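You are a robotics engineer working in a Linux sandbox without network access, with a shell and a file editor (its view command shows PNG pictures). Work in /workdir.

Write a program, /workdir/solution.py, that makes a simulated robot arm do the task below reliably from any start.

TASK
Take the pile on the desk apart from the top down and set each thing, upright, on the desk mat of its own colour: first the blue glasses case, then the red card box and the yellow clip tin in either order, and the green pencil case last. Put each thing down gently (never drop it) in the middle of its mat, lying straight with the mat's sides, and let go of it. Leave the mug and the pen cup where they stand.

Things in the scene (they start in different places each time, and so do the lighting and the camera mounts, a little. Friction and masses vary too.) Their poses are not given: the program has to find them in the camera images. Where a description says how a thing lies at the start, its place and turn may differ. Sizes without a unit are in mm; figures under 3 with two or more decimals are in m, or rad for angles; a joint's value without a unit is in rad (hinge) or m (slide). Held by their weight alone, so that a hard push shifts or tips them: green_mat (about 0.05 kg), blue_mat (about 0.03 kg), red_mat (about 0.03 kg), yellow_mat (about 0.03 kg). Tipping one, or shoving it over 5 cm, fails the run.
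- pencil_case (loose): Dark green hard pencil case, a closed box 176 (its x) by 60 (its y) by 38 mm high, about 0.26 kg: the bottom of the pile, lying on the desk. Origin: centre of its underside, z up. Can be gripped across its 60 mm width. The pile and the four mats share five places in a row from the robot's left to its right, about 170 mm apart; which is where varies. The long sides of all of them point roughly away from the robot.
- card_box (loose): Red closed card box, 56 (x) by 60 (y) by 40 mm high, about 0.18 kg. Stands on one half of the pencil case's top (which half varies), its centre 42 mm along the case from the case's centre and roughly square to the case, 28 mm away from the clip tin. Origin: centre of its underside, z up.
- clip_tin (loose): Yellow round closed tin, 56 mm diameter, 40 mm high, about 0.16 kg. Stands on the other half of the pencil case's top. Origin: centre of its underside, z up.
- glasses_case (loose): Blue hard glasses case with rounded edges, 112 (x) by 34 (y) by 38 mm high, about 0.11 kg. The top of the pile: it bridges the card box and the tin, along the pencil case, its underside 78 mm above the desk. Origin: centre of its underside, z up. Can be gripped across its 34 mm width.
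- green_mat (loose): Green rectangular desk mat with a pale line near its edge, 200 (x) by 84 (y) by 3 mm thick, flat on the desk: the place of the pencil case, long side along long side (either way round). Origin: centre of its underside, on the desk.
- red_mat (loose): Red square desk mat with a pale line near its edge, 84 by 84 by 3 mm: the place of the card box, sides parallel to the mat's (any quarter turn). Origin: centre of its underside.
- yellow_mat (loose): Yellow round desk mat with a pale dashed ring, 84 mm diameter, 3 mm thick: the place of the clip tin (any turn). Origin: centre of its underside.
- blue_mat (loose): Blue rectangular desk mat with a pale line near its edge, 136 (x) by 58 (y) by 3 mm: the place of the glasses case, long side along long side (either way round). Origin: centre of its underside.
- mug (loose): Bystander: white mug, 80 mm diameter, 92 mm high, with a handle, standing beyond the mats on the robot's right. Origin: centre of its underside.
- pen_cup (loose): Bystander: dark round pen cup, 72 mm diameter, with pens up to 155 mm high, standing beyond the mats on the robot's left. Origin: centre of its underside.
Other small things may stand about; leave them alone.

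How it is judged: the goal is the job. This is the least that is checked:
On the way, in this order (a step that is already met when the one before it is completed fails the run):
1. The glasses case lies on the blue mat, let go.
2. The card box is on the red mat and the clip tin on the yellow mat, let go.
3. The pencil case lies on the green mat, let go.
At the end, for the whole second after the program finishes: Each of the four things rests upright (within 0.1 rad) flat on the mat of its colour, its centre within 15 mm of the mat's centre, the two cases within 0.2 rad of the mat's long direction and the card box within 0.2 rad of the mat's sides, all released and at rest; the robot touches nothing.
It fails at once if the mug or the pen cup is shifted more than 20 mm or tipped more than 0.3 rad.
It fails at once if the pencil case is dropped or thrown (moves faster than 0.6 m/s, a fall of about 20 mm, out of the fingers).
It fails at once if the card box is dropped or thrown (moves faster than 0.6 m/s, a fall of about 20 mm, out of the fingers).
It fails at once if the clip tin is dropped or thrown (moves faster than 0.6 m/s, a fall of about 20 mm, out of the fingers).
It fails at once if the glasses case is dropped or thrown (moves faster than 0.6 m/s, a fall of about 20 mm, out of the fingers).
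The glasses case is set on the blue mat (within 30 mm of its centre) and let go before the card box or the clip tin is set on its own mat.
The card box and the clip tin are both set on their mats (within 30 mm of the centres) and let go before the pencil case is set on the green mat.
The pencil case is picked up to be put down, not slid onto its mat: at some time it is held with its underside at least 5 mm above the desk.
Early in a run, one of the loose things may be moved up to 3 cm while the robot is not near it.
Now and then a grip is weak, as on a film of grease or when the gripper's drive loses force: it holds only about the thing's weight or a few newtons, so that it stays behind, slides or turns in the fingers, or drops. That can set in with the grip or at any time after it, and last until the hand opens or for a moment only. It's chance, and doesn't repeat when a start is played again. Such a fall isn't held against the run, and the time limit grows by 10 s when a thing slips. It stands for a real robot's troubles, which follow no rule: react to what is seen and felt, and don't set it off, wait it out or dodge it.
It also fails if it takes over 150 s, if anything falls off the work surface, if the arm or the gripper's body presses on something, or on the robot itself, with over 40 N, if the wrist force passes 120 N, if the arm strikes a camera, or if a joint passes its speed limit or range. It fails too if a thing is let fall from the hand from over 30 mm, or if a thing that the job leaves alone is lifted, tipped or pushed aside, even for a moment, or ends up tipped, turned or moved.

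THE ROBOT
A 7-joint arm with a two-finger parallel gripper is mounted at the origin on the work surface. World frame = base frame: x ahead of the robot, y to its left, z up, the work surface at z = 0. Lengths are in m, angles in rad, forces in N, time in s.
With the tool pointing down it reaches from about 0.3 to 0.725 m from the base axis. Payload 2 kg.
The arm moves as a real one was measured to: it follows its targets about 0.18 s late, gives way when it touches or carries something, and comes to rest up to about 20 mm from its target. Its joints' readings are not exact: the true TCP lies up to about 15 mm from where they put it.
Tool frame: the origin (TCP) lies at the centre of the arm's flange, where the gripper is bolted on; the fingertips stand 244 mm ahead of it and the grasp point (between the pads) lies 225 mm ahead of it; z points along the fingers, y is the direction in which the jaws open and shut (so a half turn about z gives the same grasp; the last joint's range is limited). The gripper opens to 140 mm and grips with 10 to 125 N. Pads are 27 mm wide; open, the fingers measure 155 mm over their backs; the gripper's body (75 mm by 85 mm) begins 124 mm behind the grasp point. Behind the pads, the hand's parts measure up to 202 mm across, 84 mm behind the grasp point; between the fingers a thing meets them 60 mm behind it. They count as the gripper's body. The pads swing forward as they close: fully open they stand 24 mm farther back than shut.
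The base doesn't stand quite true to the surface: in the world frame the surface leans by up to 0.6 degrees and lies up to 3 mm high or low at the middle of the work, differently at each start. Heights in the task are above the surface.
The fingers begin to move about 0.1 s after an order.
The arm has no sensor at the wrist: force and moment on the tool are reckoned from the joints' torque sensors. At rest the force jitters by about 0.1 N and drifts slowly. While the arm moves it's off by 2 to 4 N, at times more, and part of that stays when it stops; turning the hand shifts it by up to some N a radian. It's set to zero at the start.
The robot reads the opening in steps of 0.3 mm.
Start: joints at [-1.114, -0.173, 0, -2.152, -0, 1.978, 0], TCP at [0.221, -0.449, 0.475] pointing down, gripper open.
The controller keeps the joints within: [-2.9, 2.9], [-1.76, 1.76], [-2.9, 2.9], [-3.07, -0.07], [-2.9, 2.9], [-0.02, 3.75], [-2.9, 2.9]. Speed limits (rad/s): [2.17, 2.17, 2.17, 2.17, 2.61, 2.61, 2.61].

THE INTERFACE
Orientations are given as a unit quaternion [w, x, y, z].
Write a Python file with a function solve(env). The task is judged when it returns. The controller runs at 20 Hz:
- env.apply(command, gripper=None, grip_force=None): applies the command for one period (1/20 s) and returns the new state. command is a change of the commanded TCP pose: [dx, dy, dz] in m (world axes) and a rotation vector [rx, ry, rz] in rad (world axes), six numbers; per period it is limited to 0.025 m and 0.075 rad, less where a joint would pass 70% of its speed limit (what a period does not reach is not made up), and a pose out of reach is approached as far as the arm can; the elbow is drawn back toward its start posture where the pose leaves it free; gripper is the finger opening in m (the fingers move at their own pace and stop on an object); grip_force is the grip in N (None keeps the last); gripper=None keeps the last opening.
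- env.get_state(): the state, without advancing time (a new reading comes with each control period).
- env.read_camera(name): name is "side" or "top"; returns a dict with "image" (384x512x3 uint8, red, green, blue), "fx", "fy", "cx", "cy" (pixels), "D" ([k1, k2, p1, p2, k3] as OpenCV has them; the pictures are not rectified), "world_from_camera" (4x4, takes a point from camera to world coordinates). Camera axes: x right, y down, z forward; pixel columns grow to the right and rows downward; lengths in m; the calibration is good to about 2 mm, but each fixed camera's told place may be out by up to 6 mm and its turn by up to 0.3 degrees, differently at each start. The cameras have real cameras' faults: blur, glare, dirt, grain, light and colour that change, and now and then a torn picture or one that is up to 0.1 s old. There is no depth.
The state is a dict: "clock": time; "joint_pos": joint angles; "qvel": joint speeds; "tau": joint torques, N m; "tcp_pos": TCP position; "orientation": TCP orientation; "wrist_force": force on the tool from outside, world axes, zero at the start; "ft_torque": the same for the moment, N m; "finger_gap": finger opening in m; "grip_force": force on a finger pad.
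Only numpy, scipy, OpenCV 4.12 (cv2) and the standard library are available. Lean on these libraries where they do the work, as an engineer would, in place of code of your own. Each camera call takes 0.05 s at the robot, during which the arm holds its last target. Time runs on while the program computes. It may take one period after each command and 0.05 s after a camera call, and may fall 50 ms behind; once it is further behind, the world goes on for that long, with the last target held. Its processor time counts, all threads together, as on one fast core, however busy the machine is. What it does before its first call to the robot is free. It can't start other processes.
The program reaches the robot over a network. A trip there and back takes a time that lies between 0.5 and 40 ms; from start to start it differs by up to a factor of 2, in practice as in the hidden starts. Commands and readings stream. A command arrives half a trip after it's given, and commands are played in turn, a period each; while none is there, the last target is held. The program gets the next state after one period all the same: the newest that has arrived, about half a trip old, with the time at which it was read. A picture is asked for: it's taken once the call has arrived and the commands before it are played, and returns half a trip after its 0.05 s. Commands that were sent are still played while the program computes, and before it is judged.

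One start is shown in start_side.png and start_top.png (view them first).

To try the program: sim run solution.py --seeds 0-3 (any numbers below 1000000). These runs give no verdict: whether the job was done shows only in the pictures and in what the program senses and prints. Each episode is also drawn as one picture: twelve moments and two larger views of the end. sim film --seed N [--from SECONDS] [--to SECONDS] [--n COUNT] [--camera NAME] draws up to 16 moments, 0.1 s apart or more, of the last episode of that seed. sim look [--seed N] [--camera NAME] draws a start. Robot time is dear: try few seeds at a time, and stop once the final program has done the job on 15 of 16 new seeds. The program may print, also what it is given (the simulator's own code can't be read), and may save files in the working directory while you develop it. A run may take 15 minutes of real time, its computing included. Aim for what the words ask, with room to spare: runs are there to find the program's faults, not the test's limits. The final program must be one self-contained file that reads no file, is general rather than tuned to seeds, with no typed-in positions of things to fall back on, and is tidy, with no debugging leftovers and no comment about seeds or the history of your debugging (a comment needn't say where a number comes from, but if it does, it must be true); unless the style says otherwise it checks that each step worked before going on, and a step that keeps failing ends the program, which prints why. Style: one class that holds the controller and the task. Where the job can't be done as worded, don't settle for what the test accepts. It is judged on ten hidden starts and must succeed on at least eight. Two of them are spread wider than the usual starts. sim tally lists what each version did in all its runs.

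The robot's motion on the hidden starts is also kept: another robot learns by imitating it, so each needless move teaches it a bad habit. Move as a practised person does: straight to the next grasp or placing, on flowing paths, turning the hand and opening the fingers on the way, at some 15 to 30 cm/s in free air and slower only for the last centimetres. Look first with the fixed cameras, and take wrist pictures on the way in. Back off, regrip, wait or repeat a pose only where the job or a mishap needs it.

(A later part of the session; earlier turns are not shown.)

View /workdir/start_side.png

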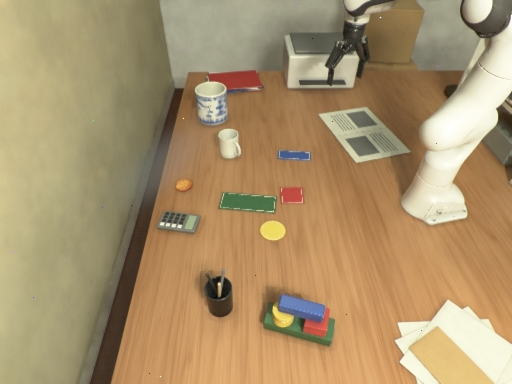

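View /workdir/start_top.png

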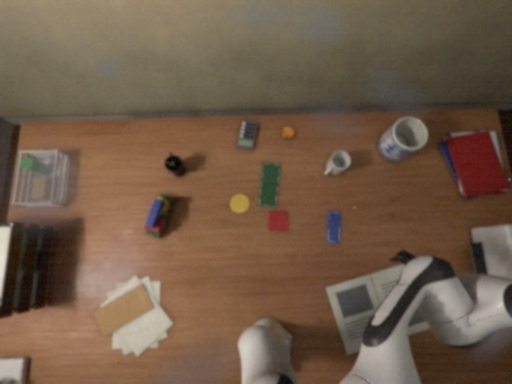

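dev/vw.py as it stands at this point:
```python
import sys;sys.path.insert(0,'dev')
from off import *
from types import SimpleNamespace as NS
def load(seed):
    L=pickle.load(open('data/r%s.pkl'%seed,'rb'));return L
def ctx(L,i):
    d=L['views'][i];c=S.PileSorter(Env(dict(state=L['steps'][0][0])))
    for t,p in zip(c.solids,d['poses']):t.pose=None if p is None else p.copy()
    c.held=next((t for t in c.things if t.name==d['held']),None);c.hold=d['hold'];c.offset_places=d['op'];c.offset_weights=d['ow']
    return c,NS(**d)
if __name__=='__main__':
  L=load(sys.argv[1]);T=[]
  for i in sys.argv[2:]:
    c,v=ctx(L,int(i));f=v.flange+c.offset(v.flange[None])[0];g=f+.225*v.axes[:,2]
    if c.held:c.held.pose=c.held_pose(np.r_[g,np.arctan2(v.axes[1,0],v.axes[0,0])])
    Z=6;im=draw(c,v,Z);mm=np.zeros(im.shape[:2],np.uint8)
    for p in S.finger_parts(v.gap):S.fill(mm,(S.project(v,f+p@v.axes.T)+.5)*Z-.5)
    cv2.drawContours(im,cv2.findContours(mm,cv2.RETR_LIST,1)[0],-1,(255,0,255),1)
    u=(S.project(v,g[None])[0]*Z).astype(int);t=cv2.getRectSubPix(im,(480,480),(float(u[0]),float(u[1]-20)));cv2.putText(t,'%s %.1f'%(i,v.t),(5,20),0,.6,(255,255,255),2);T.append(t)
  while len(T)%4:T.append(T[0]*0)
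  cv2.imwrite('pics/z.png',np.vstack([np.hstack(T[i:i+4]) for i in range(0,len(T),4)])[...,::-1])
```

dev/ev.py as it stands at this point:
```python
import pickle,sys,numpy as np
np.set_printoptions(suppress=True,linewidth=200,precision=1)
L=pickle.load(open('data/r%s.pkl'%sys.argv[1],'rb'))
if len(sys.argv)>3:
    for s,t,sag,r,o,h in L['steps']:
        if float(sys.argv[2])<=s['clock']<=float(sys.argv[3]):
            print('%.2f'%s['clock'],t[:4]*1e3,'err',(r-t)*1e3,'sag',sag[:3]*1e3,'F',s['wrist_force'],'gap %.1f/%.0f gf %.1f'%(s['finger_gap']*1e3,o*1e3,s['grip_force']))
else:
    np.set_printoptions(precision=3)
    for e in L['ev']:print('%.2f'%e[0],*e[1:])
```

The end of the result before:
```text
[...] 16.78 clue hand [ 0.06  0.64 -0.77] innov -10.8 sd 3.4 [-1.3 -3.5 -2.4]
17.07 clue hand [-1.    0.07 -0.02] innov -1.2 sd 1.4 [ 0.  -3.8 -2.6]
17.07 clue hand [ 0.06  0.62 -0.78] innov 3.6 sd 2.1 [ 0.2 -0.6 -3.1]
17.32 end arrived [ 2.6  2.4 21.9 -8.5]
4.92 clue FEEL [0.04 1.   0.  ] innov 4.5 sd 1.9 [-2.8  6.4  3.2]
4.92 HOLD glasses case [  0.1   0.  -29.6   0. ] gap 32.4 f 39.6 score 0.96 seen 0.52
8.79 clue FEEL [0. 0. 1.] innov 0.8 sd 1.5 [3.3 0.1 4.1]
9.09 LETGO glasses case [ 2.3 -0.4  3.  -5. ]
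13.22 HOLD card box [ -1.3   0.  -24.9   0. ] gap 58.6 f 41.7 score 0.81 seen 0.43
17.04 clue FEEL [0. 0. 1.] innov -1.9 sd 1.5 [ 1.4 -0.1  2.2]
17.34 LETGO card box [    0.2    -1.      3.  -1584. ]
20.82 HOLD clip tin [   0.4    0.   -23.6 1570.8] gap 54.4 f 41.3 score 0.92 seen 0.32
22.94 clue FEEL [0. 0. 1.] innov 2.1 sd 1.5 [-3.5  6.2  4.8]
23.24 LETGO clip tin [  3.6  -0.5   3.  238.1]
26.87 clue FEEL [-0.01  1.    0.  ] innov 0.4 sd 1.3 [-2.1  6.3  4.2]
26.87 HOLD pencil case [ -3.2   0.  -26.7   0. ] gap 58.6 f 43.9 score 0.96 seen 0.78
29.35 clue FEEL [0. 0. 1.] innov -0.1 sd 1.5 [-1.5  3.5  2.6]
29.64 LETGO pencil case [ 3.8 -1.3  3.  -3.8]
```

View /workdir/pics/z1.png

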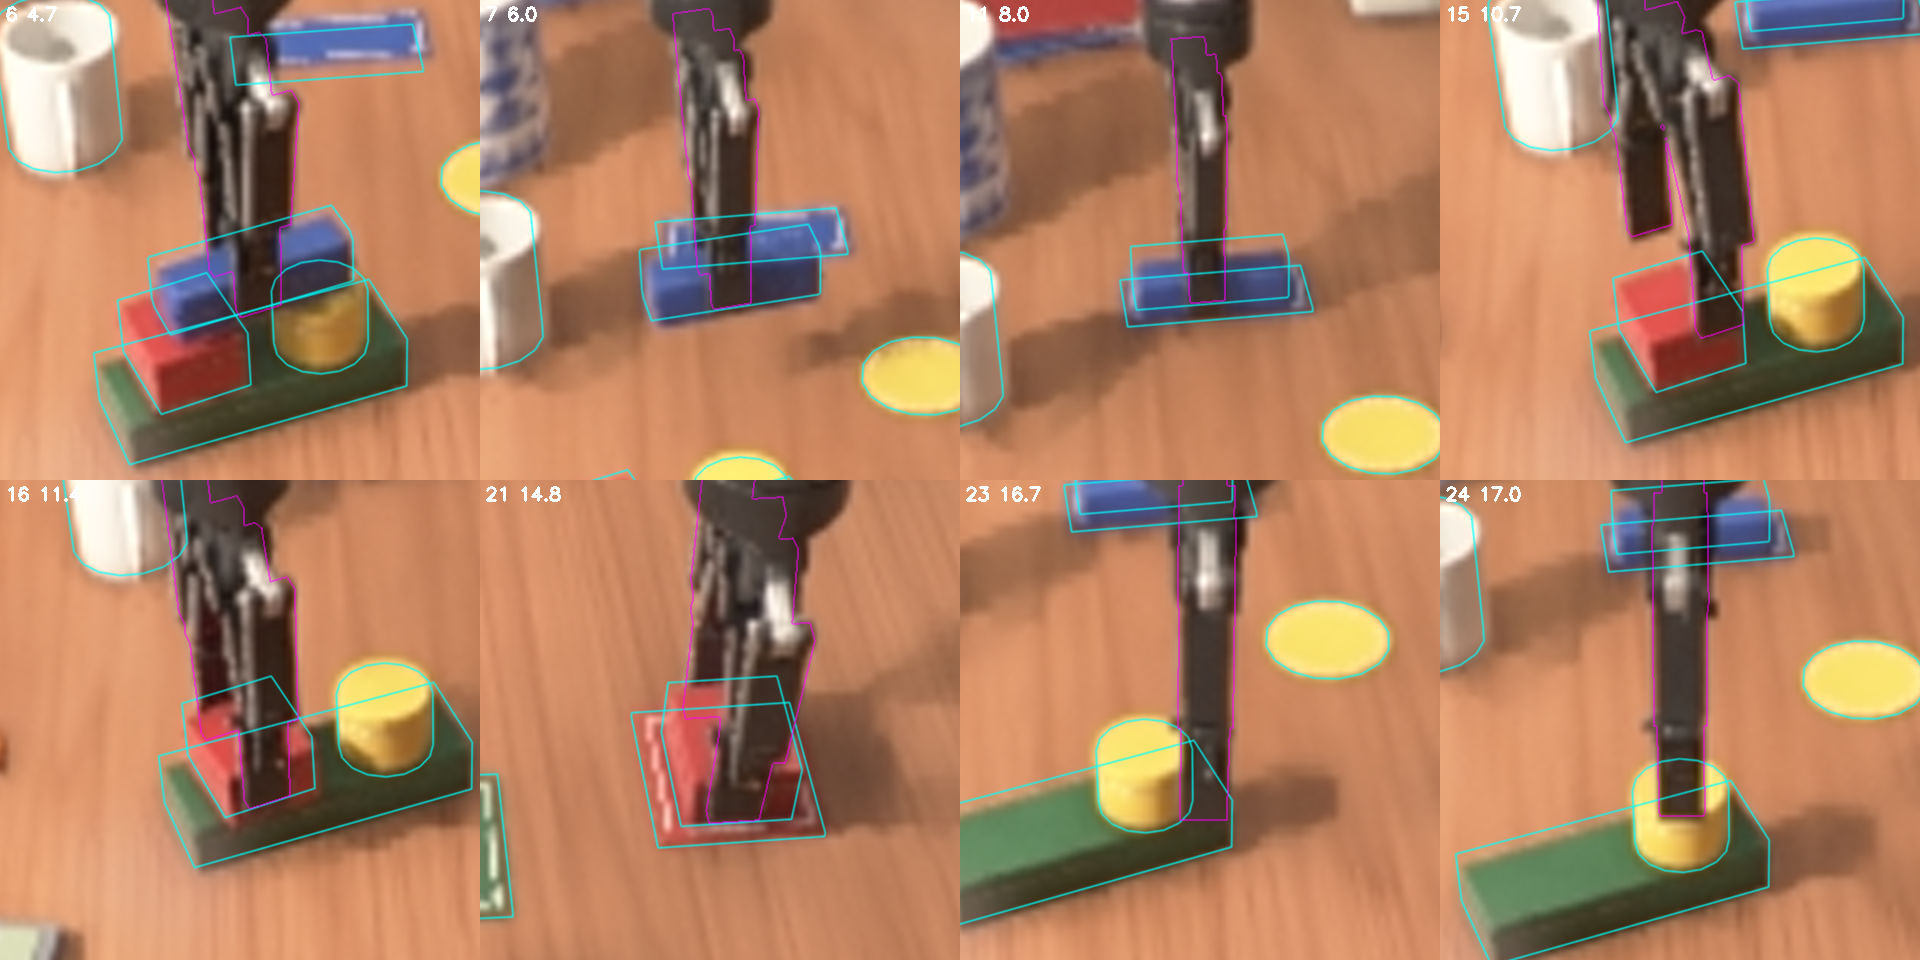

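```bash
cd /workdir; sim film --seed 1 --from 17.0 --to 18.1 --n 4 --camera side; python3 dev/vw.py 3 6 11 17 23 29 30 35 40 
```

View /workdir/pics/z.png

```text
picture: /workdir/pics/part_0_1.png
```

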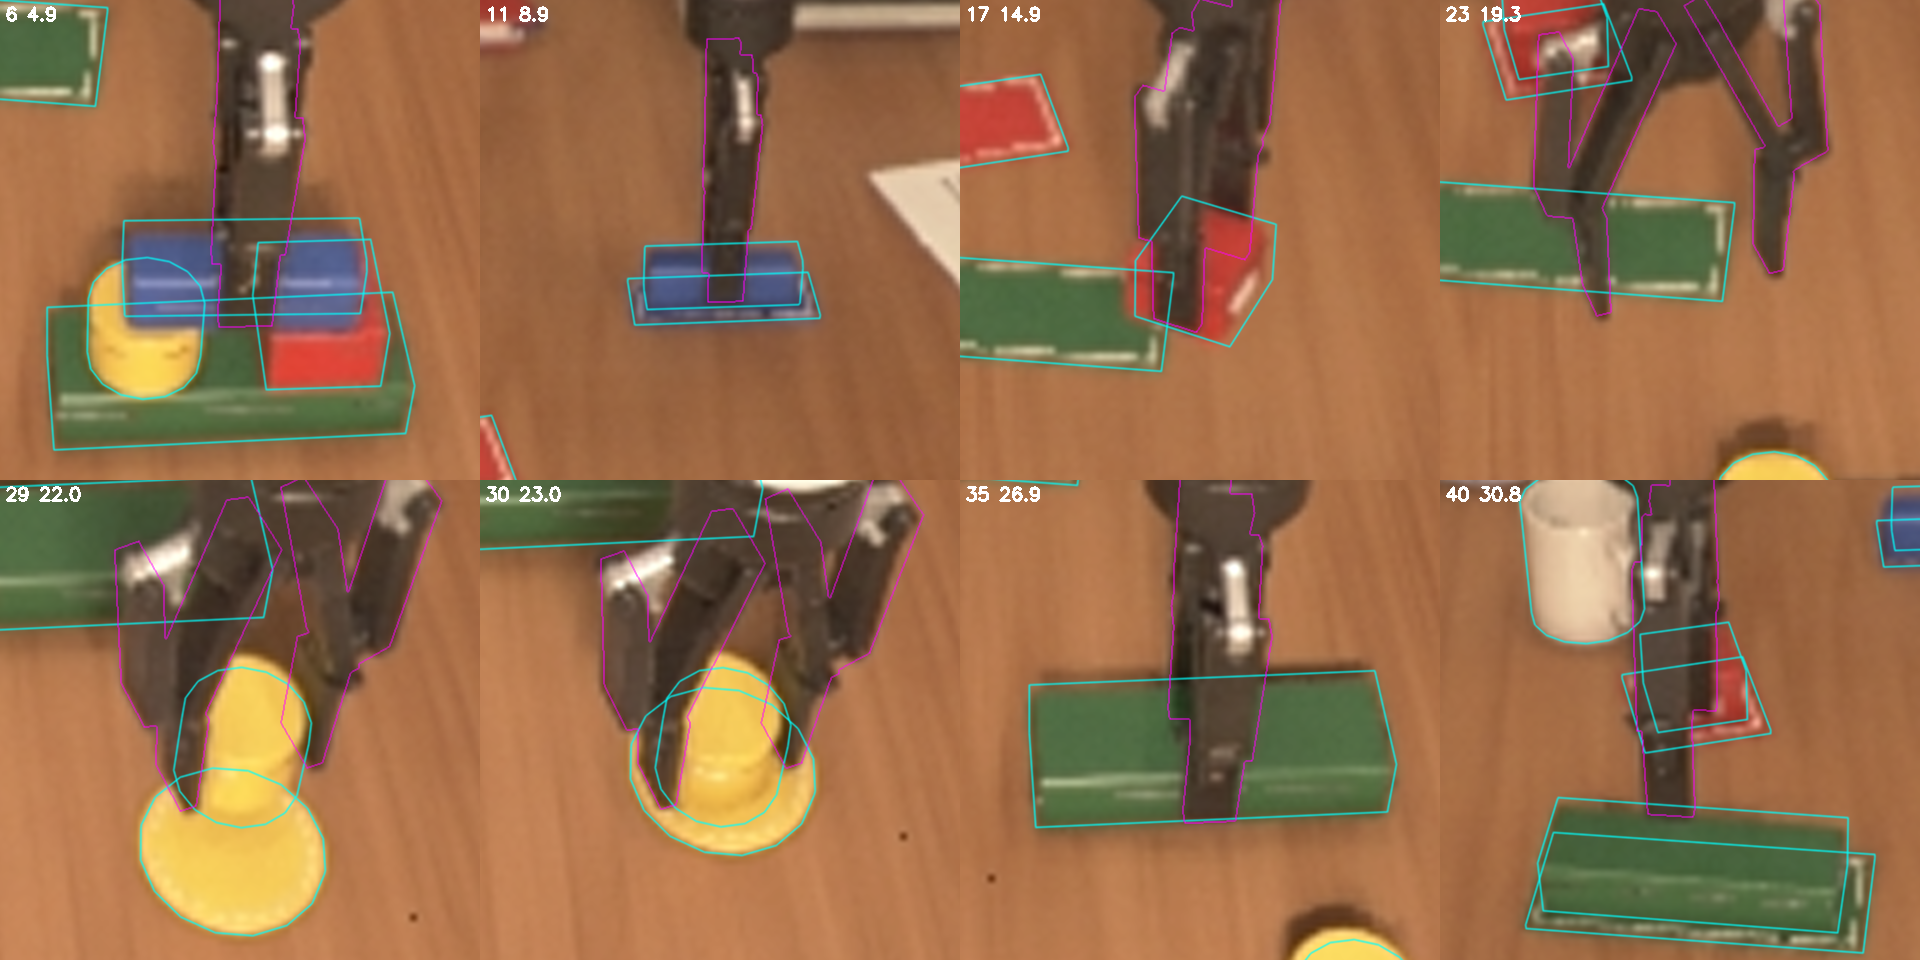

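```bash
cd /workdir; python3 dev/ev.py 3 | awk '$1>17 && $1<23.3'; python3 dev/vw.py 3 22 23 24 25 26 27 28 29 
```

View /workdir/pics/z.png

View /workdir/pics/part_0_1.png

```text
17.04 end touched [ -0.9   1.8  17.9 -14.3]
17.04 clue FEEL [0. 0. 1.] innov -1.9 sd 1.5 [ 1.4 -0.1  2.2]
17.14 clue hand [-1.    0.01 -0.04] innov -0.6 sd 1.4 [ 1.9 -0.1  2.2]
17.14 clue hand [ 0.03  0.59 -0.81] innov 1.0 sd 2.0 [1.9 0.6 2.1]
17.34 LETGO card box [    0.2    -1.      3.  -1584. ]
17.34 travel [ 0.516  0.212  0.064 -1.285]
18.38 track clip tin 22 step [-0.5 -0.8  1.7] score 0.93<-0.83 seen 1.00 [-0.3 -0.5  0.   8.8]
18.43 clue hand [-1.    0.02 -0.03] innov -0.5 sd 1.7 [1.2 1.2 2.6]
18.43 clue hand [ 0.03  0.59 -0.8 ] innov 1.6 sd 5.0 [1.2 1.4 2.6]
19.27 track clip tin 23 step [-0.1  0.9 -2.2] score 0.93<-0.85 seen 1.00 [ -0.    0.4   0.  -11.3]
19.32 clue hand [-1.    0.06  0.  ] innov 0.2 sd 1.8 [-0.9  4.2  2.9]
19.32 clue hand [ 0.04  0.68 -0.73] innov 1.4 sd 3.1 [-0.9  4.6  2.7]
19.67 track clip tin 24 step [-0.1  0.9 -2. ] score 0.93<-0.85 seen 1.00 [-0.   0.3  0.  -8.6]
19.72 clue hand [-1.    0.08  0.02] innov -0.7 sd 2.3 [-1.7  5.6  2.8]
19.72 clue hand [ 0.04  0.72 -0.69] innov -0.4 sd 4.2 [-1.7  5.6  2.9]
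19.97 track clip tin 25 step [-0.3  0.4  0.2] score 0.93<-0.87 seen 0.87 [-0.1  0.1  0.  -0.4]
20.02 clue hand [-0.99  0.1   0.04] innov 1.3 sd 1.0 [-3.4  6.1  2.9]
20.02 clue hand [ 0.04  0.75 -0.66] innov -0.7 sd 1.6 [-3.4  5.8  3.1]
20.27 end arrived [ 2.5 -4.9 10.3  3.4]
20.82 clue hand [-1.    0.09  0.03] innov -1.0 sd 1.0 [-1.9  5.4  3.1]
20.82 clue hand [ 0.04  0.77 -0.64] innov 1.3 sd 1.5 [-1.9  6.2  2.8]
20.82 HOLD clip tin [   0.4    0.   -23.6 1570.8] gap 54.4 f 41.3 score 0.92 seen 0.32
20.82 travel [ 0.424  0.368  0.011 -1.285]
20.82 track yellow mat 26 step [-0.   0.5  0.7] score 0.95<-0.92 seen 1.00 [-0.   0.3  0.   3.4]
21.41 track yellow mat 27 step [-0.1  0.3 -0. ] score 0.95<-0.92 seen 1.00 [-0.1  0.1  0.  -0.2]
21.46 clue hand [-0.99  0.1   0.04] innov -1.0 sd 1.9 [-2.2  6.1  2.9]
21.46 clue hand [ 0.04  0.77 -0.64] innov -1.3 sd 1.5 [-2.2  5.7  3.1]
21.80 track yellow mat 28 step [0.1 0.5 0.8] score 0.94<-0.92 seen 1.00 [0.  0.2 0.  2.8]
21.85 clue hand [-0.99  0.14  0.08] innov -0.1 sd 4.3 [-2.8  6.   3. ]
21.85 clue hand [ 0.05  0.8  -0.6 ] innov -0.9 sd 4.5 [-2.8  5.9  3. ]
22.04 track yellow mat 29 step [ 0.2  1.3 -3.6] score 0.93<-0.92 seen 0.69 [ 0.1  0.3  0.  -8.8]
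22.09 clue hand [-0.98  0.17  0.11] innov 1.4 sd 1.4 [-3.9  6.   3. ]
22.09 clue hand [ 0.05  0.83 -0.56] innov -1.0 sd 2.7 [-4.   5.5  3.1]
22.94 end touched [ 2.1 -0.4 13.9 -5. ]
22.94 clue FEEL [0. 0. 1.] innov 2.1 sd 1.5 [-3.5  6.2  4.8]
23.04 clue hand [-0.98  0.17  0.11] innov -0.7 sd 0.9 [-2.9  6.1  4.8]
23.04 clue hand [ 0.05  0.85 -0.53] innov -0.9 sd 1.3 [-3.   5.3  4.8]
23.24 LETGO clip tin [  3.6  -0.5   3.  238.1]
23.24 travel [0.474 0.21  0.025 0.001]
```

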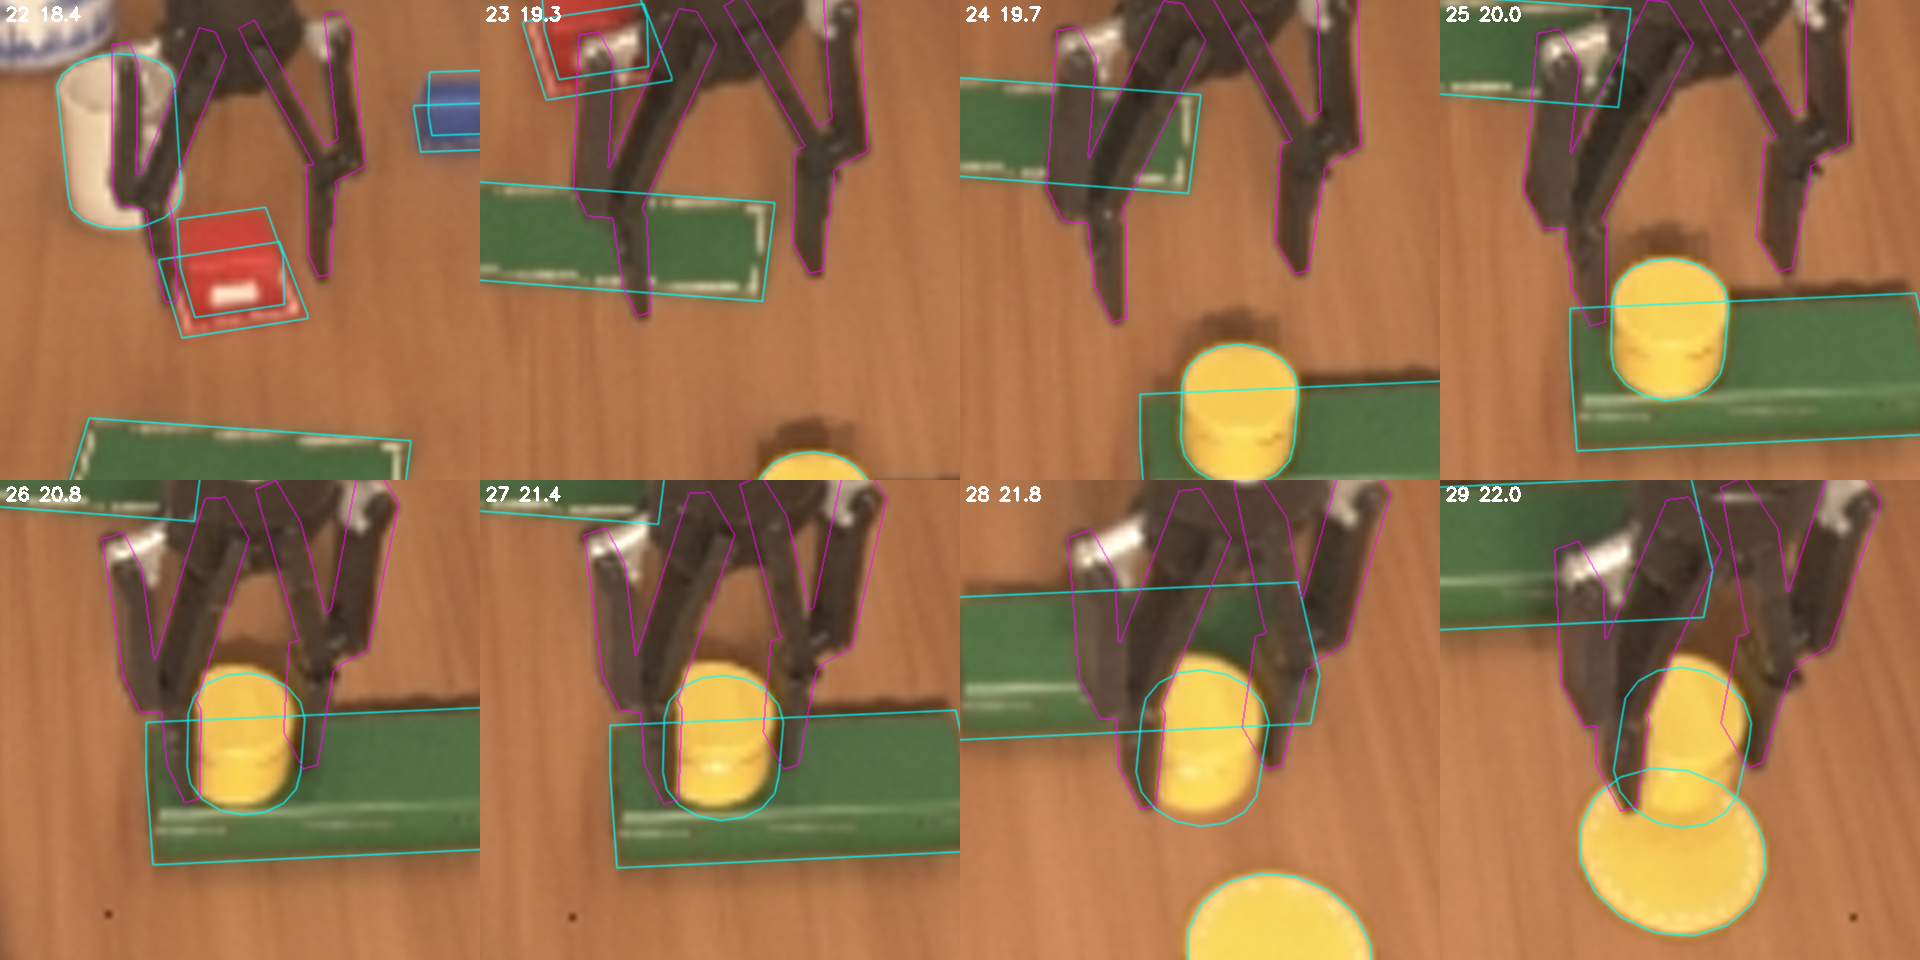

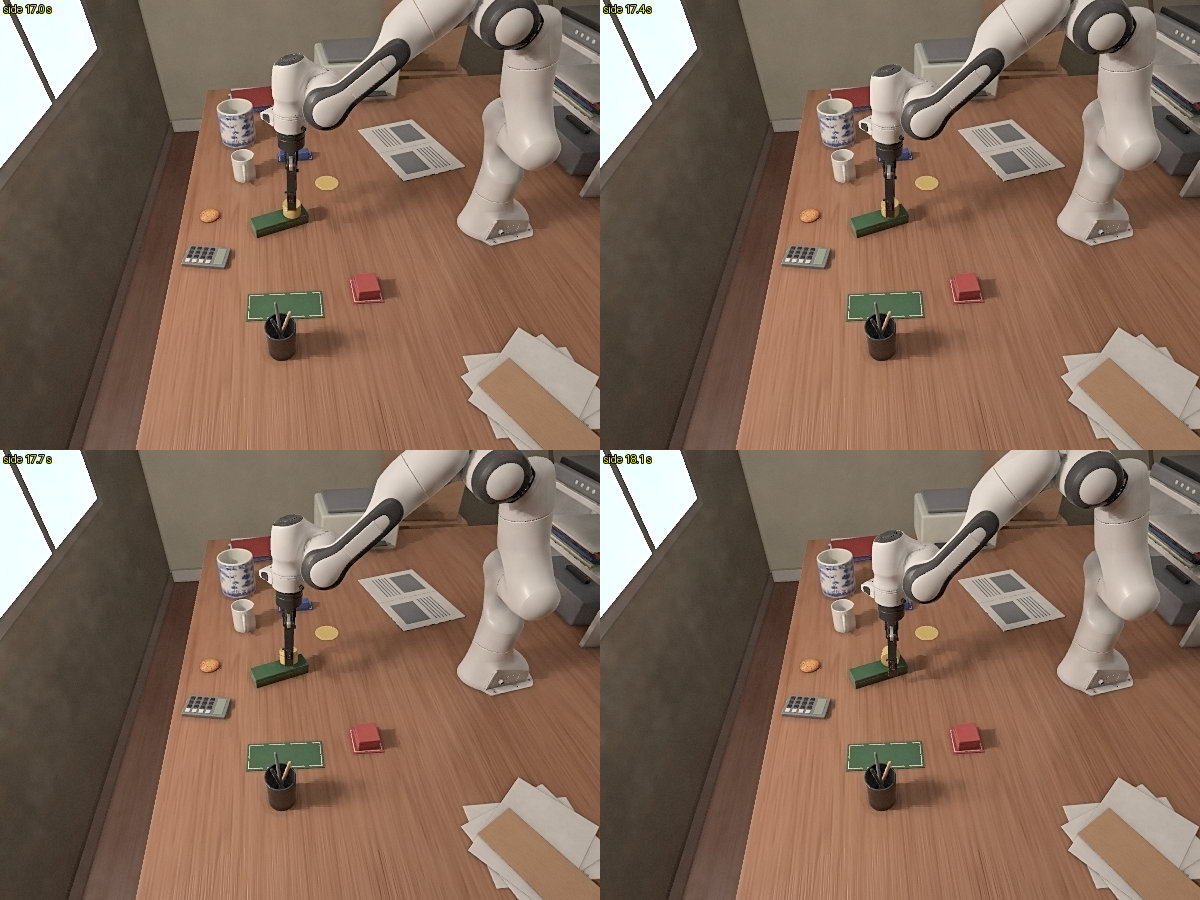

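```bash
cd /workdir; cat > dev/hm.py <<'E'
import sys;sys.path.insert(0,'dev')
from vw import *
from itertools import product
project,fill,placed=S.project,S.fill,S.placed
ring=np.array([S.heading(a) for a in np.arange(16)*np.pi/8])
def cyl(r,a,b):return np.r_[ring*r+(0,0,a),ring*r+(0,0,b)]
G=dict(rb=.037,zb=.046,rw=.043,zw=-.008,bx=.019,by=.04,bz=.09,cw=1.5,up=1.,cap=9.,zc=.135)
def prep(c,v):
    told=v.flange+.225*v.axes[:,2]
    if c.held:c.held.pose=c.held_pose(np.r_[told+c.offset(told[None])[0],np.arctan2(v.axes[1,0],v.axes[0,0])])
    return told
def match(c,v,off,g,show=False):
    reach,zoom=7,4;told=v.flange+.225*v.axes[:,2];fl=v.flange+off
    P=lambda p:project(v,fl+p@v.axes.T)
    fing=S.finger_parts(v.gap);body=[cyl(g['rb'],0,g['zb']),np.array(list(product((-g['bx'],g['bx']),(-g['by'],g['by']),(.04,g['bz']))))]
    parts=[P(p) for p in fing+body];al=np.vstack(parts);low=np.floor(al.min(0)).astype(int)-5;high=np.ceil(al.max(0)).astype(int)+5
    low[1]=max(low[1],reach)
    if np.any(low<reach) or np.any(high+reach>(512,384)):return None
    def ras(ps):
        o=np.zeros((high-low)[::-1]*zoom,np.float32)
        for p in ps:fill(o,(p-low+.5)*zoom-.5)
        return cv2.resize(o,None,fx=1/zoom,fy=1/zoom,interpolation=cv2.INTER_AREA)
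    sil=ras(parts)*(1-ras([P(cyl(g['rw'],-.06,g['zw']))]))
    ed=cv2.GaussianBlur(sil,(0,0),.6)-cv2.GaussianBlur(sil,(0,0),1.6)
    eye=v.to_desk[:3,3];near=int((eye-fl)@v.axes[:,1]>0)
    hid=[project(v,placed(t.points,t.pose)) for t in c.things if t.pose is not None and t.pose[2]+t.size[2]>told[2]-.03 and S.distance_beside(t,told)<.05 or t.pose is not None and t.pose[2]+t.size[2]>told[2]-.02 and t.pose[1]>told[1]]
    w=np.ones_like(sil)
    if hid:
        k=np.ones((5,5));w=1-cv2.dilate(ras(hid),k)*cv2.dilate(ras(parts[1-near:8:2]),k)*(1-cv2.dilate(ras(parts[near:8:2]),np.ones((3,3))))
    win=v.image[low[1]-reach:high[1]+reach,low[0]-reach:high[0]+reach].astype(np.float32);mx,mn=win.max(2),win.min(2);f=mx+g['cw']*(mx-mn)+10
    dk=-np.log(np.minimum(f,g['cap']*np.median(f)))
    cut=int(P(np.array([[0,0,g['zc']]]))[0,1]-low[1]);out=[]
    for a,b in((g['up'],1),(0,1),(1,0)):
        t=ed*w;t[:cut]*=a;t[cut:]*=b;t-=np.abs(t)*t.sum()/np.abs(t).sum()
        sc=cv2.resize(cv2.matchTemplate(dk,t,cv2.TM_CCORR)/np.linalg.norm(t),None,fx=10,fy=10,interpolation=cv2.INTER_CUBIC)
        _,best,_,pk=cv2.minMaxLoc(sc);out.append([*((np.array(pk)+.5)/10-.5-reach),best])
    px=project(v,told+off+np.r_[np.zeros((1,3)),.001*np.eye(3)]);J=(px[1:]-px[0]).T/.001;sc=np.linalg.norm(J,axis=1);d=J/sc[:,None];out=np.array(out)
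    r=NS(told=told,d=d,val=out[:,:2]/sc+d@off,score=out[:,2],vel=d@v.velocity,px=out[:,:2])
    if show:
        im=cv2.resize(win[reach:-reach,reach:-reach].astype(np.uint8),None,fx=4,fy=4,interpolation=cv2.INTER_CUBIC);m=cv2.warpAffine(cv2.resize(sil,None,fx=4,fy=4),np.float32([[1,0,out[0,0]*4],[0,1,out[0,1]*4]]),im.shape[1::-1])
        cv2.drawContours(im,cv2.findContours((m>.5).astype(np.uint8),cv2.RETR_LIST,1)[0],-1,(0,255,255),1);r.im=im
    return r
def items(seed):
    L=load(seed);o=[]
    for i,d in enumerate(L['views']):
        if d['camera']=='side' and (i>0):
            c,v=ctx(L,i);t=prep(c,v);o.append((c,v,c.offset(t[None])[0],i))
    return o
if __name__=='__main__':
    T=[]
    for seed in sys.argv[1:]:
        for c,v,off,i in items(seed)[:34]:
            r=match(c,v,off,G,True)
            if r is None:continue
            print(seed,i,'%.1f'%v.t,r.told*1e3,'u',r.val[:,0]*1e3,'v',r.val[:,1]*1e3,'sc',r.score,'vel',r.vel*1e3,c.held and c.held.name)
            if i%5==1:t=np.zeros((450,300,3),np.uint8);h,w=np.minimum(r.im.shape[:2],(450,300));t[:h,:w]=r.im[:h,:w];T.append(t)
    cv2.imwrite('pics/z.png',np.vstack([np.hstack(T[i:i+6]) for i in range(0,len(T)-5,6)])[...,::-1])
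E
python3 dev/hm.py 1 0 3
```

View /workdir/pics/z.png

```text
1 2 2.2 [ 409.7 -260.3  201. ] u [-2.5 -2.5 -2.5] v [2.7 1.6 3.4] sc [9.8 7.4 6.7] vel [-89.  99.] None
1 3 3.2 [ 525.3 -154.   176.5] u [-1.  -0.6 -1.7] v [3.2 3.2 3.2] sc [10.6  8.   7. ] vel [-132.6  105.2] None
1 4 3.6 [589.5 -95.1 163.6] u [-0.4  0.2 -1.5] v [3.2 3.5 3.2] sc [9.8 7.8 6.2] vel [-165.1  135.5] None
1 5 3.9 [626.  -61.9 142.6] u [-0.7 -0.4 -0.7] v [2.3 2.7 2.3] sc [10.6  7.8  7.1] vel [-28.2  95.4] None
1 6 4.7 [631.3 -65.9 106.5] u [-0.1 -0.1 -0.5] v [  1.9 -12.4   2.2] sc [8.6 6.3 6.6] vel [5.1 3. ] None
1 7 6.0 [ 583.4 -274.    96.8] u [-2.9 -2.5 -2.9] v [  4.7 -13.4   4.7] sc [8.6 6.2 6.1] vel [  3.4 -73.6] glasses case
1 8 6.4 [ 564.1 -373.4   74.1] u [-2.4 -2.  -3.2] v [4.  6.8 3.6] sc [8.3 5.2 6.4] vel [ 51.3 -75.5] glasses case
1 9 6.7 [ 554.4 -423.3   56.5] u [-3.  -2.6 -3.8] v [4.3 6.9 3.9] sc [8.3 5.4 6.4] vel [  0.5 -10.9] glasses case
1 10 7.3 [ 554.  -436.2   32. ] u [-2.8 -1.9 -4.1] v [4.3 8.2 3.5] sc [8.2 5.4 6.3] vel [-1.2 -0.2] glasses case
1 11 8.0 [ 559.3 -432.7   31. ] u [-2.9 -2.4 -3.7] v [2.9 4.2 2.9] sc [8.3 5.4 6.2] vel [1.3 9.4] glasses case
1 12 9.1 [ 574.8 -387.5   95.8] u [-3.4 -3.8 -2.5] v [2.  2.4 1.6] sc [9.6 7.2 6.4] vel [-73.9 145.8] None
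1 13 9.9 [ 635.  -180.8  115.1] u [-1.7 -1.3 -2. ] v [3.4 4.1 3.4] sc [9.6 7.6 6.1] vel [-68.2 151.3] None
1 14 10.4 [655.8 -85.5 121. ] u [0.1 0.1 0.1] v [3.6 3.6 3.6] sc [10.   8.7  5.3] vel [-39.4 119.4] None
1 15 10.7 [664.1 -42.4 113.2] u [ 0.2  0.5 -0.5] v [2.2 2.6 2.2] sc [10.   8.3  5.8] vel [-5.  94.8] None
1 16 11.4 [672.1 -49.2  66.2] u [-0.6 -0.6 -0.3] v [3.3 1.2 4. ] sc [8.7 6.8 5.7] vel [0.2 3.6] None
1 17 12.2 [671.2 -52.5 121.8] u [-0.8 -0.8 -0.4] v [2.  1.7 2.3] sc [8.9 6.8 5.9] vel [  21.6 -118. ] card box
1 18 13.1 [536.3  91.7 104.2] u [ 1.1  1.7 -0.2] v [2.1 2.4 1.8] sc [8.4 5.5 6.6] vel [176.6 154.6] card box
1 19 13.4 [472.4 162.4  74.5] u [1.2 1.8 0.6] v [2.8 3.1 2.5] sc [8.4 6.2 5.8] vel [189.8 167.1] card box
1 20 13.7 [433.9 202.8  60.6] u [1.2 1.5 1. ] v [1.8 1.5 1.8] sc [8.5 6.3 5.8] vel [123.4  95.3] card box
1 21 14.8 [418.9 220.1  31.9] u [1.7 2.9 1.1] v [2.  1.7 1.7] sc [8.1 5.6 5.9] vel [-6.7 -2.7] card box
1 22 16.3 [510.2  63.7 114.4] u [1.2 1.2 0.9] v [2.6 3.  2.3] sc [10.2  7.6  6.8] vel [-154.8 -155.8] None
1 23 16.7 [558.7 -21.6 123.9] u [-0.1  0.9 -0.4] v [  2.  -12.9   2.7] sc [10.3  7.5  7.6] vel [-153.5 -147.6] None
1 24 17.0 [586.1 -69.4 114.3] u [-1.1 -0.8 -1.4] v [1.5 2.2 1.5] sc [11.4  8.5  7.8] vel [-37.8  58.9] None
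1 25 20.0 [588.7 -66.9 153.7] u [-0.8  0.2 -1.2] v [2.2 3.9 1.9] sc [11.7  8.4  8.3] vel [-10.6 -21.6] None
1 27 20.9 [593.9 -66.5 117.1] u [-0.6  0.4 -1.6] v [2.6 3.3 2.6] sc [11.5  8.5  8. ] vel [-29.6 169. ] None
1 28 22.8 [598.1 -64.7 154.8] u [-0.7 -0.  -1.4] v [1.5 2.2 1.5] sc [12.   8.6  8.5] vel [  0.6 -21.6] None
1 30 23.8 [595.4 -59.  117.3] u [-0.6  0.4 -1.3] v [1.  1.3 0.6] sc [11.9  9.1  8. ] vel [  6.4 175.7] None
1 31 25.8 [595.6 -57.8 154.7] u [-0.9 -0.6 -0.9] v [1.6 2.6 1.6] sc [11.9  8.4  8.4] vel [  6.9 -23. ] None
1 33 26.6 [593.9 -52.2 118. ] u [-0.5 -0.1 -1.1] v [2.7 2.  3. ] sc [11.7  8.7  8. ] vel [ -0.3 176.2] None
1 34 28.6 [594.5 -47.9 154.7] u [-0.5  0.1 -0.8] v [1.7 3.4 1.4] sc [12.   9.   8.2] vel [  4.3 -22.8] None
0 2 1.3 [ 298.  -376.2  218.8] u [-5.2 -4.8 -5.2] v [4.7 1.7 6.6] sc [10.3  8.3  6.6] vel [-111.9  113.7] None
0 3 2.1 [ 382.5 -280.4  192.2] u [-2.9 -3.2 -2.5] v [4.3 4.6 4.3] sc [9.8 7.2 6.7] vel [-109.9  109.1] None
0 4 2.5 [ 428.9 -232.7  168.1] u [-1.4 -1.7 -0.7] v [4.6 3.5 4.6] sc [10.1  7.1  7.3] vel [-126.  124.] None
0 5 2.8 [ 468.4 -196.7  148.3] u [-0.7 -1.1 -0.4] v [4.4 4.4 4.4] sc [10.   7.4  6.9] vel [-75.2 102. ] None
0 6 3.6 [ 482.9 -194.5  110.4] u [-0.7 -0.7 -0.7] v [4.5 3.1 4.9] sc [9.9 6.9 7.2] vel [-3.8  4.9] None
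0 7 4.5 [ 500.1 -130.3  137.9] u [-1.3 -1.6 -0.9] v [5.3 5.6 5.3] sc [10.   6.9  7.3] vel [-29.4 205. ] glasses case
0 8 4.9 [503.2 -36.2 100.2] u [0.9 1.2 0.9] v [5.7 6.3 5.3] sc [9.3 5.9 7.2] vel [-15.2 217.1] glasses case
0 9 5.1 [509.1   2.   65. ] u [0.7 1.  0. ] v [4.3 6.3 3.6] sc [8.3 5.1 6.6] vel [-11.8 163.7] glasses case
0 10 6.0 [526.6  27.8  35.5] u [1.1 1.8 0.1] v [4.  5.6 3.6] sc [7.8 5.9 5.4] vel [-1.9 10.4] glasses case
0 11 7.3 [523.9 -67.1 111.8] u [ 0.5  1.2 -0.5] v [6.1 4.8 6.1] sc [8.6 5.  7.2] vel [   1.5 -210.9] None
0 12 7.7 [ 518.7 -152.5  121.5] u [-0.4 -0.8  0.3] v [5.6 2.8 6.3] sc [9.4 6.9 6.6] vel [ -33.5 -105.5] None
0 13 8.0 [ 522.2 -189.3  109.1] u [-1.5 -1.9 -0.1] v [5.3 3.5 5.6] sc [9.7 7.2 6.7] vel [-22.5  56.2] None
0 14 9.3 [ 530.  -198.7   65.5] u [-0.9 -0.9 -0.5] v [5.7 2.  6.4] sc [9.4 6.5 7. ] vel [5.5 7.2] None
0 15 10.1 [ 532.9 -145.2  128.7] u [-1.  -0.7 -1. ] v [ 3.7 -0.5  4.7] sc [9.8 7.1 7.1] vel [44.1 44.7] card box
0 16 11.0 [483.8  82.1  98. ] u [2.3 2.3 2.3] v [5. 5. 5.] sc [8.5 6.2 6. ] vel [ 76.7 196.6] card box
0 17 11.4 [462.5 175.5  86.6] u [3.6 4.2 2.2] v [4.3 2.2 4.3] sc [8.5 6.4 5.8] vel [ 79.2 215.7] card box
0 18 11.6 [447.8 220.1  60.5] u [4.4 4.9 3.2] v [4.6 2.9 4.6] sc [8.8 6.7 5.9] vel [ 42.2 153.3] card box
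0 19 12.5 [459.4 245.9  31.6] u [3.2 3.5 1.8] v [3.  2.7 2.7] sc [7.8 6.1 5.1] vel [2.8 6.7] card box
0 20 13.6 [463.6 201.   95.4] u [4.  5.2 2.9] v [6.7 5.6 6.7] sc [9.1 6.9 6.3] vel [ -31.  -247.6] None
0 21 14.5 [445.9 -34.1 109.5] u [0.5 0.1 0.5] v [4.4 3.7 4.4] sc [9.6 6.5 7.1] vel [  -5.  -202.3] None
0 22 14.9 [ 434.3 -129.   116.5] u [ 0.2 -0.2  0.5] v [5.3 5.3 5.3] sc [9.9 6.8 7.2] vel [  -5.3 -164.5] None
0 23 15.2 [ 432.4 -180.7  114. ] u [-1.  -1.3 -0.6] v [3.  1.9 4.1] sc [10.2  7.5  7.1] vel [-29.2  26.5] None
0 24 16.3 [ 445.3 -194.4   64.7] u [-0.9  1.3 -0.9] v [  5.  -18.8   5.4] sc [9.8 6.7 7.3] vel [-0.4  3.8] None
0 25 17.1 [ 435.1 -257.6   98.5] u [-2.1 -2.1 -1.7] v [6.3 3.7 7.5] sc [10.1  7.5  7. ] vel [  19.9 -204.6] clip tin
0 26 17.5 [ 429.9 -354.5   76.5] u [-3.  -3.  -2.2] v [5.9 1.9 7.5] sc [8.9 7.  6.1] vel [-69.1 -23.9] clip tin
0 27 17.7 [ 434.4 -407.5   52.2] u [-0.2 -0.6  0.6] v [7.1 5.8 7.9] sc [8.4 6.6 5.5] vel [-41.7 -27.8] clip tin
0 28 18.7 [ 437.7 -434.7   28.9] u [-3.6 -4.  -3.1] v [7.5 3.7 8.8] sc [8.7 6.5 6.1] vel [  9.3 -10.3] clip tin
0 29 19.9 [ 458.2 -350.8   83.5] u [-3.  -3.4 -2.2] v [3.8 0.3 5.4] sc [9.  7.  6.1] vel [-29.  238.9] None
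0 30 20.4 [ 468.4 -241.5   71.7] u [-1.9 -1.9 -1.5] v [6.5 5.7 6.8] sc [9.2 6.6 6.5] vel [-5.1 92.6] None
0 31 20.7 [ 476.3 -201.9   69.2] u [-1.5 -1.5 -1.9] v [5.8 5.1 6.5] sc [8.5 5.7 6.4] vel [ 9.2 87. ] None
0 32 21.9 [ 485.8 -198.6   26.4] u [-1.  -0.7 -1.4] v [5.8 5.8 5.8] sc [8.4 5.2 6.5] vel [0.4 5.4] None
0 33 22.5 [ 485.4 -191.2   34.8] u [-0.3  0.5 -0.7] v [6.6 4.7 6.6] sc [8.6 5.3 6.6] vel [-27.1 -24. ] pencil case
0 34 23.4 [576.4   2.   99.3] u [2.8 3.1 2.8] v [4.5 3.6 4.5] sc [8.7 5.4 6.7] vel [-116.9  157.7] pencil case
0 35 23.8 [622.3  83.9  87.6] u [2.5 2.8 1. ] v [6.1 7.  5.7] sc [8.5 5.6 6.4] vel [-110.9  173.3] pencil case
3 2 2.5 [ 349.7 -102.5  198.8] u [-0.4 -0.8  0.2] v [ 0.5 -0.5  0.9] sc [8.6 6.5 5.8] vel [-28.7 137.8] None
3 3 3.4 [414.3  71.2 174.8] u [1.9 1.9 1.9] v [1.2 1.2 1.2] sc [9.2 6.9 6.3] vel [-51.8 167.4] None
3 4 3.8 [446.3 154.6 162.5] u [3.  3.3 2.7] v [2.1 2.4 2.1] sc [8.8 6.6 5.9] vel [-61.  186.6] None
3 5 4.1 [468.  209.3 147. ] u [3.6 3.9 2.5] v [1.9 3.6 1.1] sc [8.  5.7 5.9] vel [-44.4 107.6] None
3 6 4.9 [473.9 210.9 104.7] u [3.  4.1 2.1] v [2.  2.3 1.7] sc [7.4 4.3 6.1] vel [-1.2 -1.4] None
3 7 6.4 [459.  -25.9 105.6] u [ 0.3  0.6 -0.1] v [1.8 2.1 1.8] sc [8.4 6.  5.8] vel [  -4.9 -170.4] glasses case
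3 8 7.2 [ 434.2 -258.4   78.5] u [-1.5 -1.5 -0.7] v [-0.5 -0.1 -0.9] sc [8.  5.2 5.9] vel [ -16.2 -118. ] glasses case
3 9 7.6 [ 424.6 -350.8   63. ] u [-2.4 -2.9 -1.6] v [-0.2  0.6 -0.7] sc [7.8 5.6 5.5] vel [ 37.8 -97.9] glasses case
3 10 7.9 [ 408.3 -407.3   54.5] u [-2.1 -2.9 -0.8] v [-0.7 -1.6 -0.3] sc [7.6 5.2 5.6] vel [ 16.7 -53.2] glasses case
3 11 8.9 [ 407.8 -436.2   28.5] u [-2.4 -3.3 -1.6] v [-0.1  0.4 -0.1] sc [7.4 5.2 5.4] vel [-19.9   8.1] glasses case
3 12 10.8 [ 421.1 -175.5   96.9] u [-1.1 -1.4 -0.3] v [-0.  -1.9  0.3] sc [7.8 5.5 5.6] vel [ 26.7 166. ] None
3 13 11.7 [427.5  54.1 109.2] u [1.2 1.5 0.6] v [2.  0.5 2.4] sc [8.1 6.5 5. ] vel [ 55.9 155.3] None
3 14 12.1 [429.4 149.6 121.9] u [2.1 2.1 2.1] v [2.6 2.9 2.6] sc [8.2 6.3 5.3] vel [ 27.9 183.7] None
3 15 12.4 [427.8 200.8 109.1] u [4.2 4.5 3. ] v [2.2 1.6 2.2] sc [8.  6.2 5.3] vel [-27.5  75.2] None
3 16 13.2 [432.8 201.4  59.8] u [1.9 2.5 1.6] v [2.7 1.8 2.7] sc [7.4 5.2 5.3] vel [-11.6 -15.3] None
3 17 14.9 [505.   15.9 101.9] u [0.7 1.3 0.4] v [ 1.7 -0.5  2.1] sc [7.8 5.8 5.5] vel [-71.8 -85. ] card box
3 18 15.7 [ 556.8 -114.2   75.2] u [-0.1 -1.2  0.2] v [ 1.  -2.2  1.4] sc [8.9 7.5 5.6] vel [-72.9 -73.1] card box
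3 19 16.1 [ 585.7 -180.2   61.1] u [-0.7 -1.5  0. ] v [ 1.4 -0.8  2.2] sc [8.7 6.7 5.9] vel [-85.6 -89.8] card box
3 20 16.3 [ 603.9 -230.5   51.3] u [-1.5 -1.9 -0.4] v [ 0.7 -0.9  2.2] sc [8.7 6.5 6. ] vel [-60.9 -47.5] card box
3 21 17.1 [ 615.6 -250.    26.1] u [-2.1 -2.5 -0.9] v [ 0.4 -0.4  1.2] sc [8.7 6.6 5.9] vel [ -0.2 -14.4] card box
3 22 18.4 [ 607.7 -163.    84.8] u [-1.2 -1.6 -0.5] v [2.9 0.3 3.9] sc [9.3 6.7 6.7] vel [ 58.9 232.5] None
3 23 19.3 [552.7  67.9 101. ] u [1.3 1.3 1.6] v [3.1 2.1 4. ] sc [8.7 6.1 6.3] vel [ 73.1 136.4] None
3 24 19.7 [532.5 155.5 109.9] u [1.1 1.7 0.8] v [2.7 1.3 2.7] sc [8.7 6.6 5.9] vel [104.6 198.4] None
3 25 20.0 [513.5 210.3 108.1] u [3.8 4.4 2.4] v [3.4 1.5 3.4] sc [8.7 7.2 5.5] vel [-1.9 33.5] None
3 26 20.8 [519.8 209.2  58.6] u [1.7 2.  1.7] v [3.1 2.5 3.1] sc [7.9 6.1 5.1] vel [-12.5 -21.3] None
3 27 21.4 [514.1 222.   75.9] u [1.6 1.9 1.3] v [1.8 0.9 2. ] sc [7.8 5.8 5.3] vel [80.2 30.8] clip tin
3 28 21.8 [461.  304.3  82.2] u [2.7 3.  2.5] v [3.9 2.5 3.9] sc [6.  4.6 4. ] vel [210.2 216.1] clip tin
3 29 22.0 [426.9 346.8  60.1] u [4.2 5.2 2.9] v [4.4 1.9 4.7] sc [6.9 6.4 3.8] vel [ 50.  119.2] clip tin
3 30 23.0 [430.5 363.4  21.5] u [3.2 4.  1.4] v [3.7 1.2 4. ] sc [7.3 6.9 4.1] vel [-3.8 -0.5] clip tin
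3 31 24.1 [445.  341.1  85. ] u [3.8 4.5 3. ] v [4.4 3.1 4.9] sc [7.3 6.2 4.4] vel [ -59.7 -105. ] None
3 32 25.0 [460.4 264.2  76.2] u [2.3 2.3 2.6] v [3.8 3.  3.8] sc [6.  3.5 5. ] vel [-28.4 -49.6] None
3 33 25.4 [468.2 237.2  72.6] u [2.8 3.6 2. ] v [3.9 3.1 3.9] sc [6.3 3.5 5.5] vel [-54.2 -89.1] None
3 34 25.7 [478.4 202.1  67.5] u [1.8 2.1 1.2] v [2.4 2.4 2.1] sc [7.1 4.4 5.7] vel [ -0.5 -14.3] None
3 35 26.9 [479.8 204.8  22.9] u [2.3 3.2 1.1] v [3.2 2.6 3.2] sc [6.5 3.8 5.6] vel [1.1 4. ] None
```

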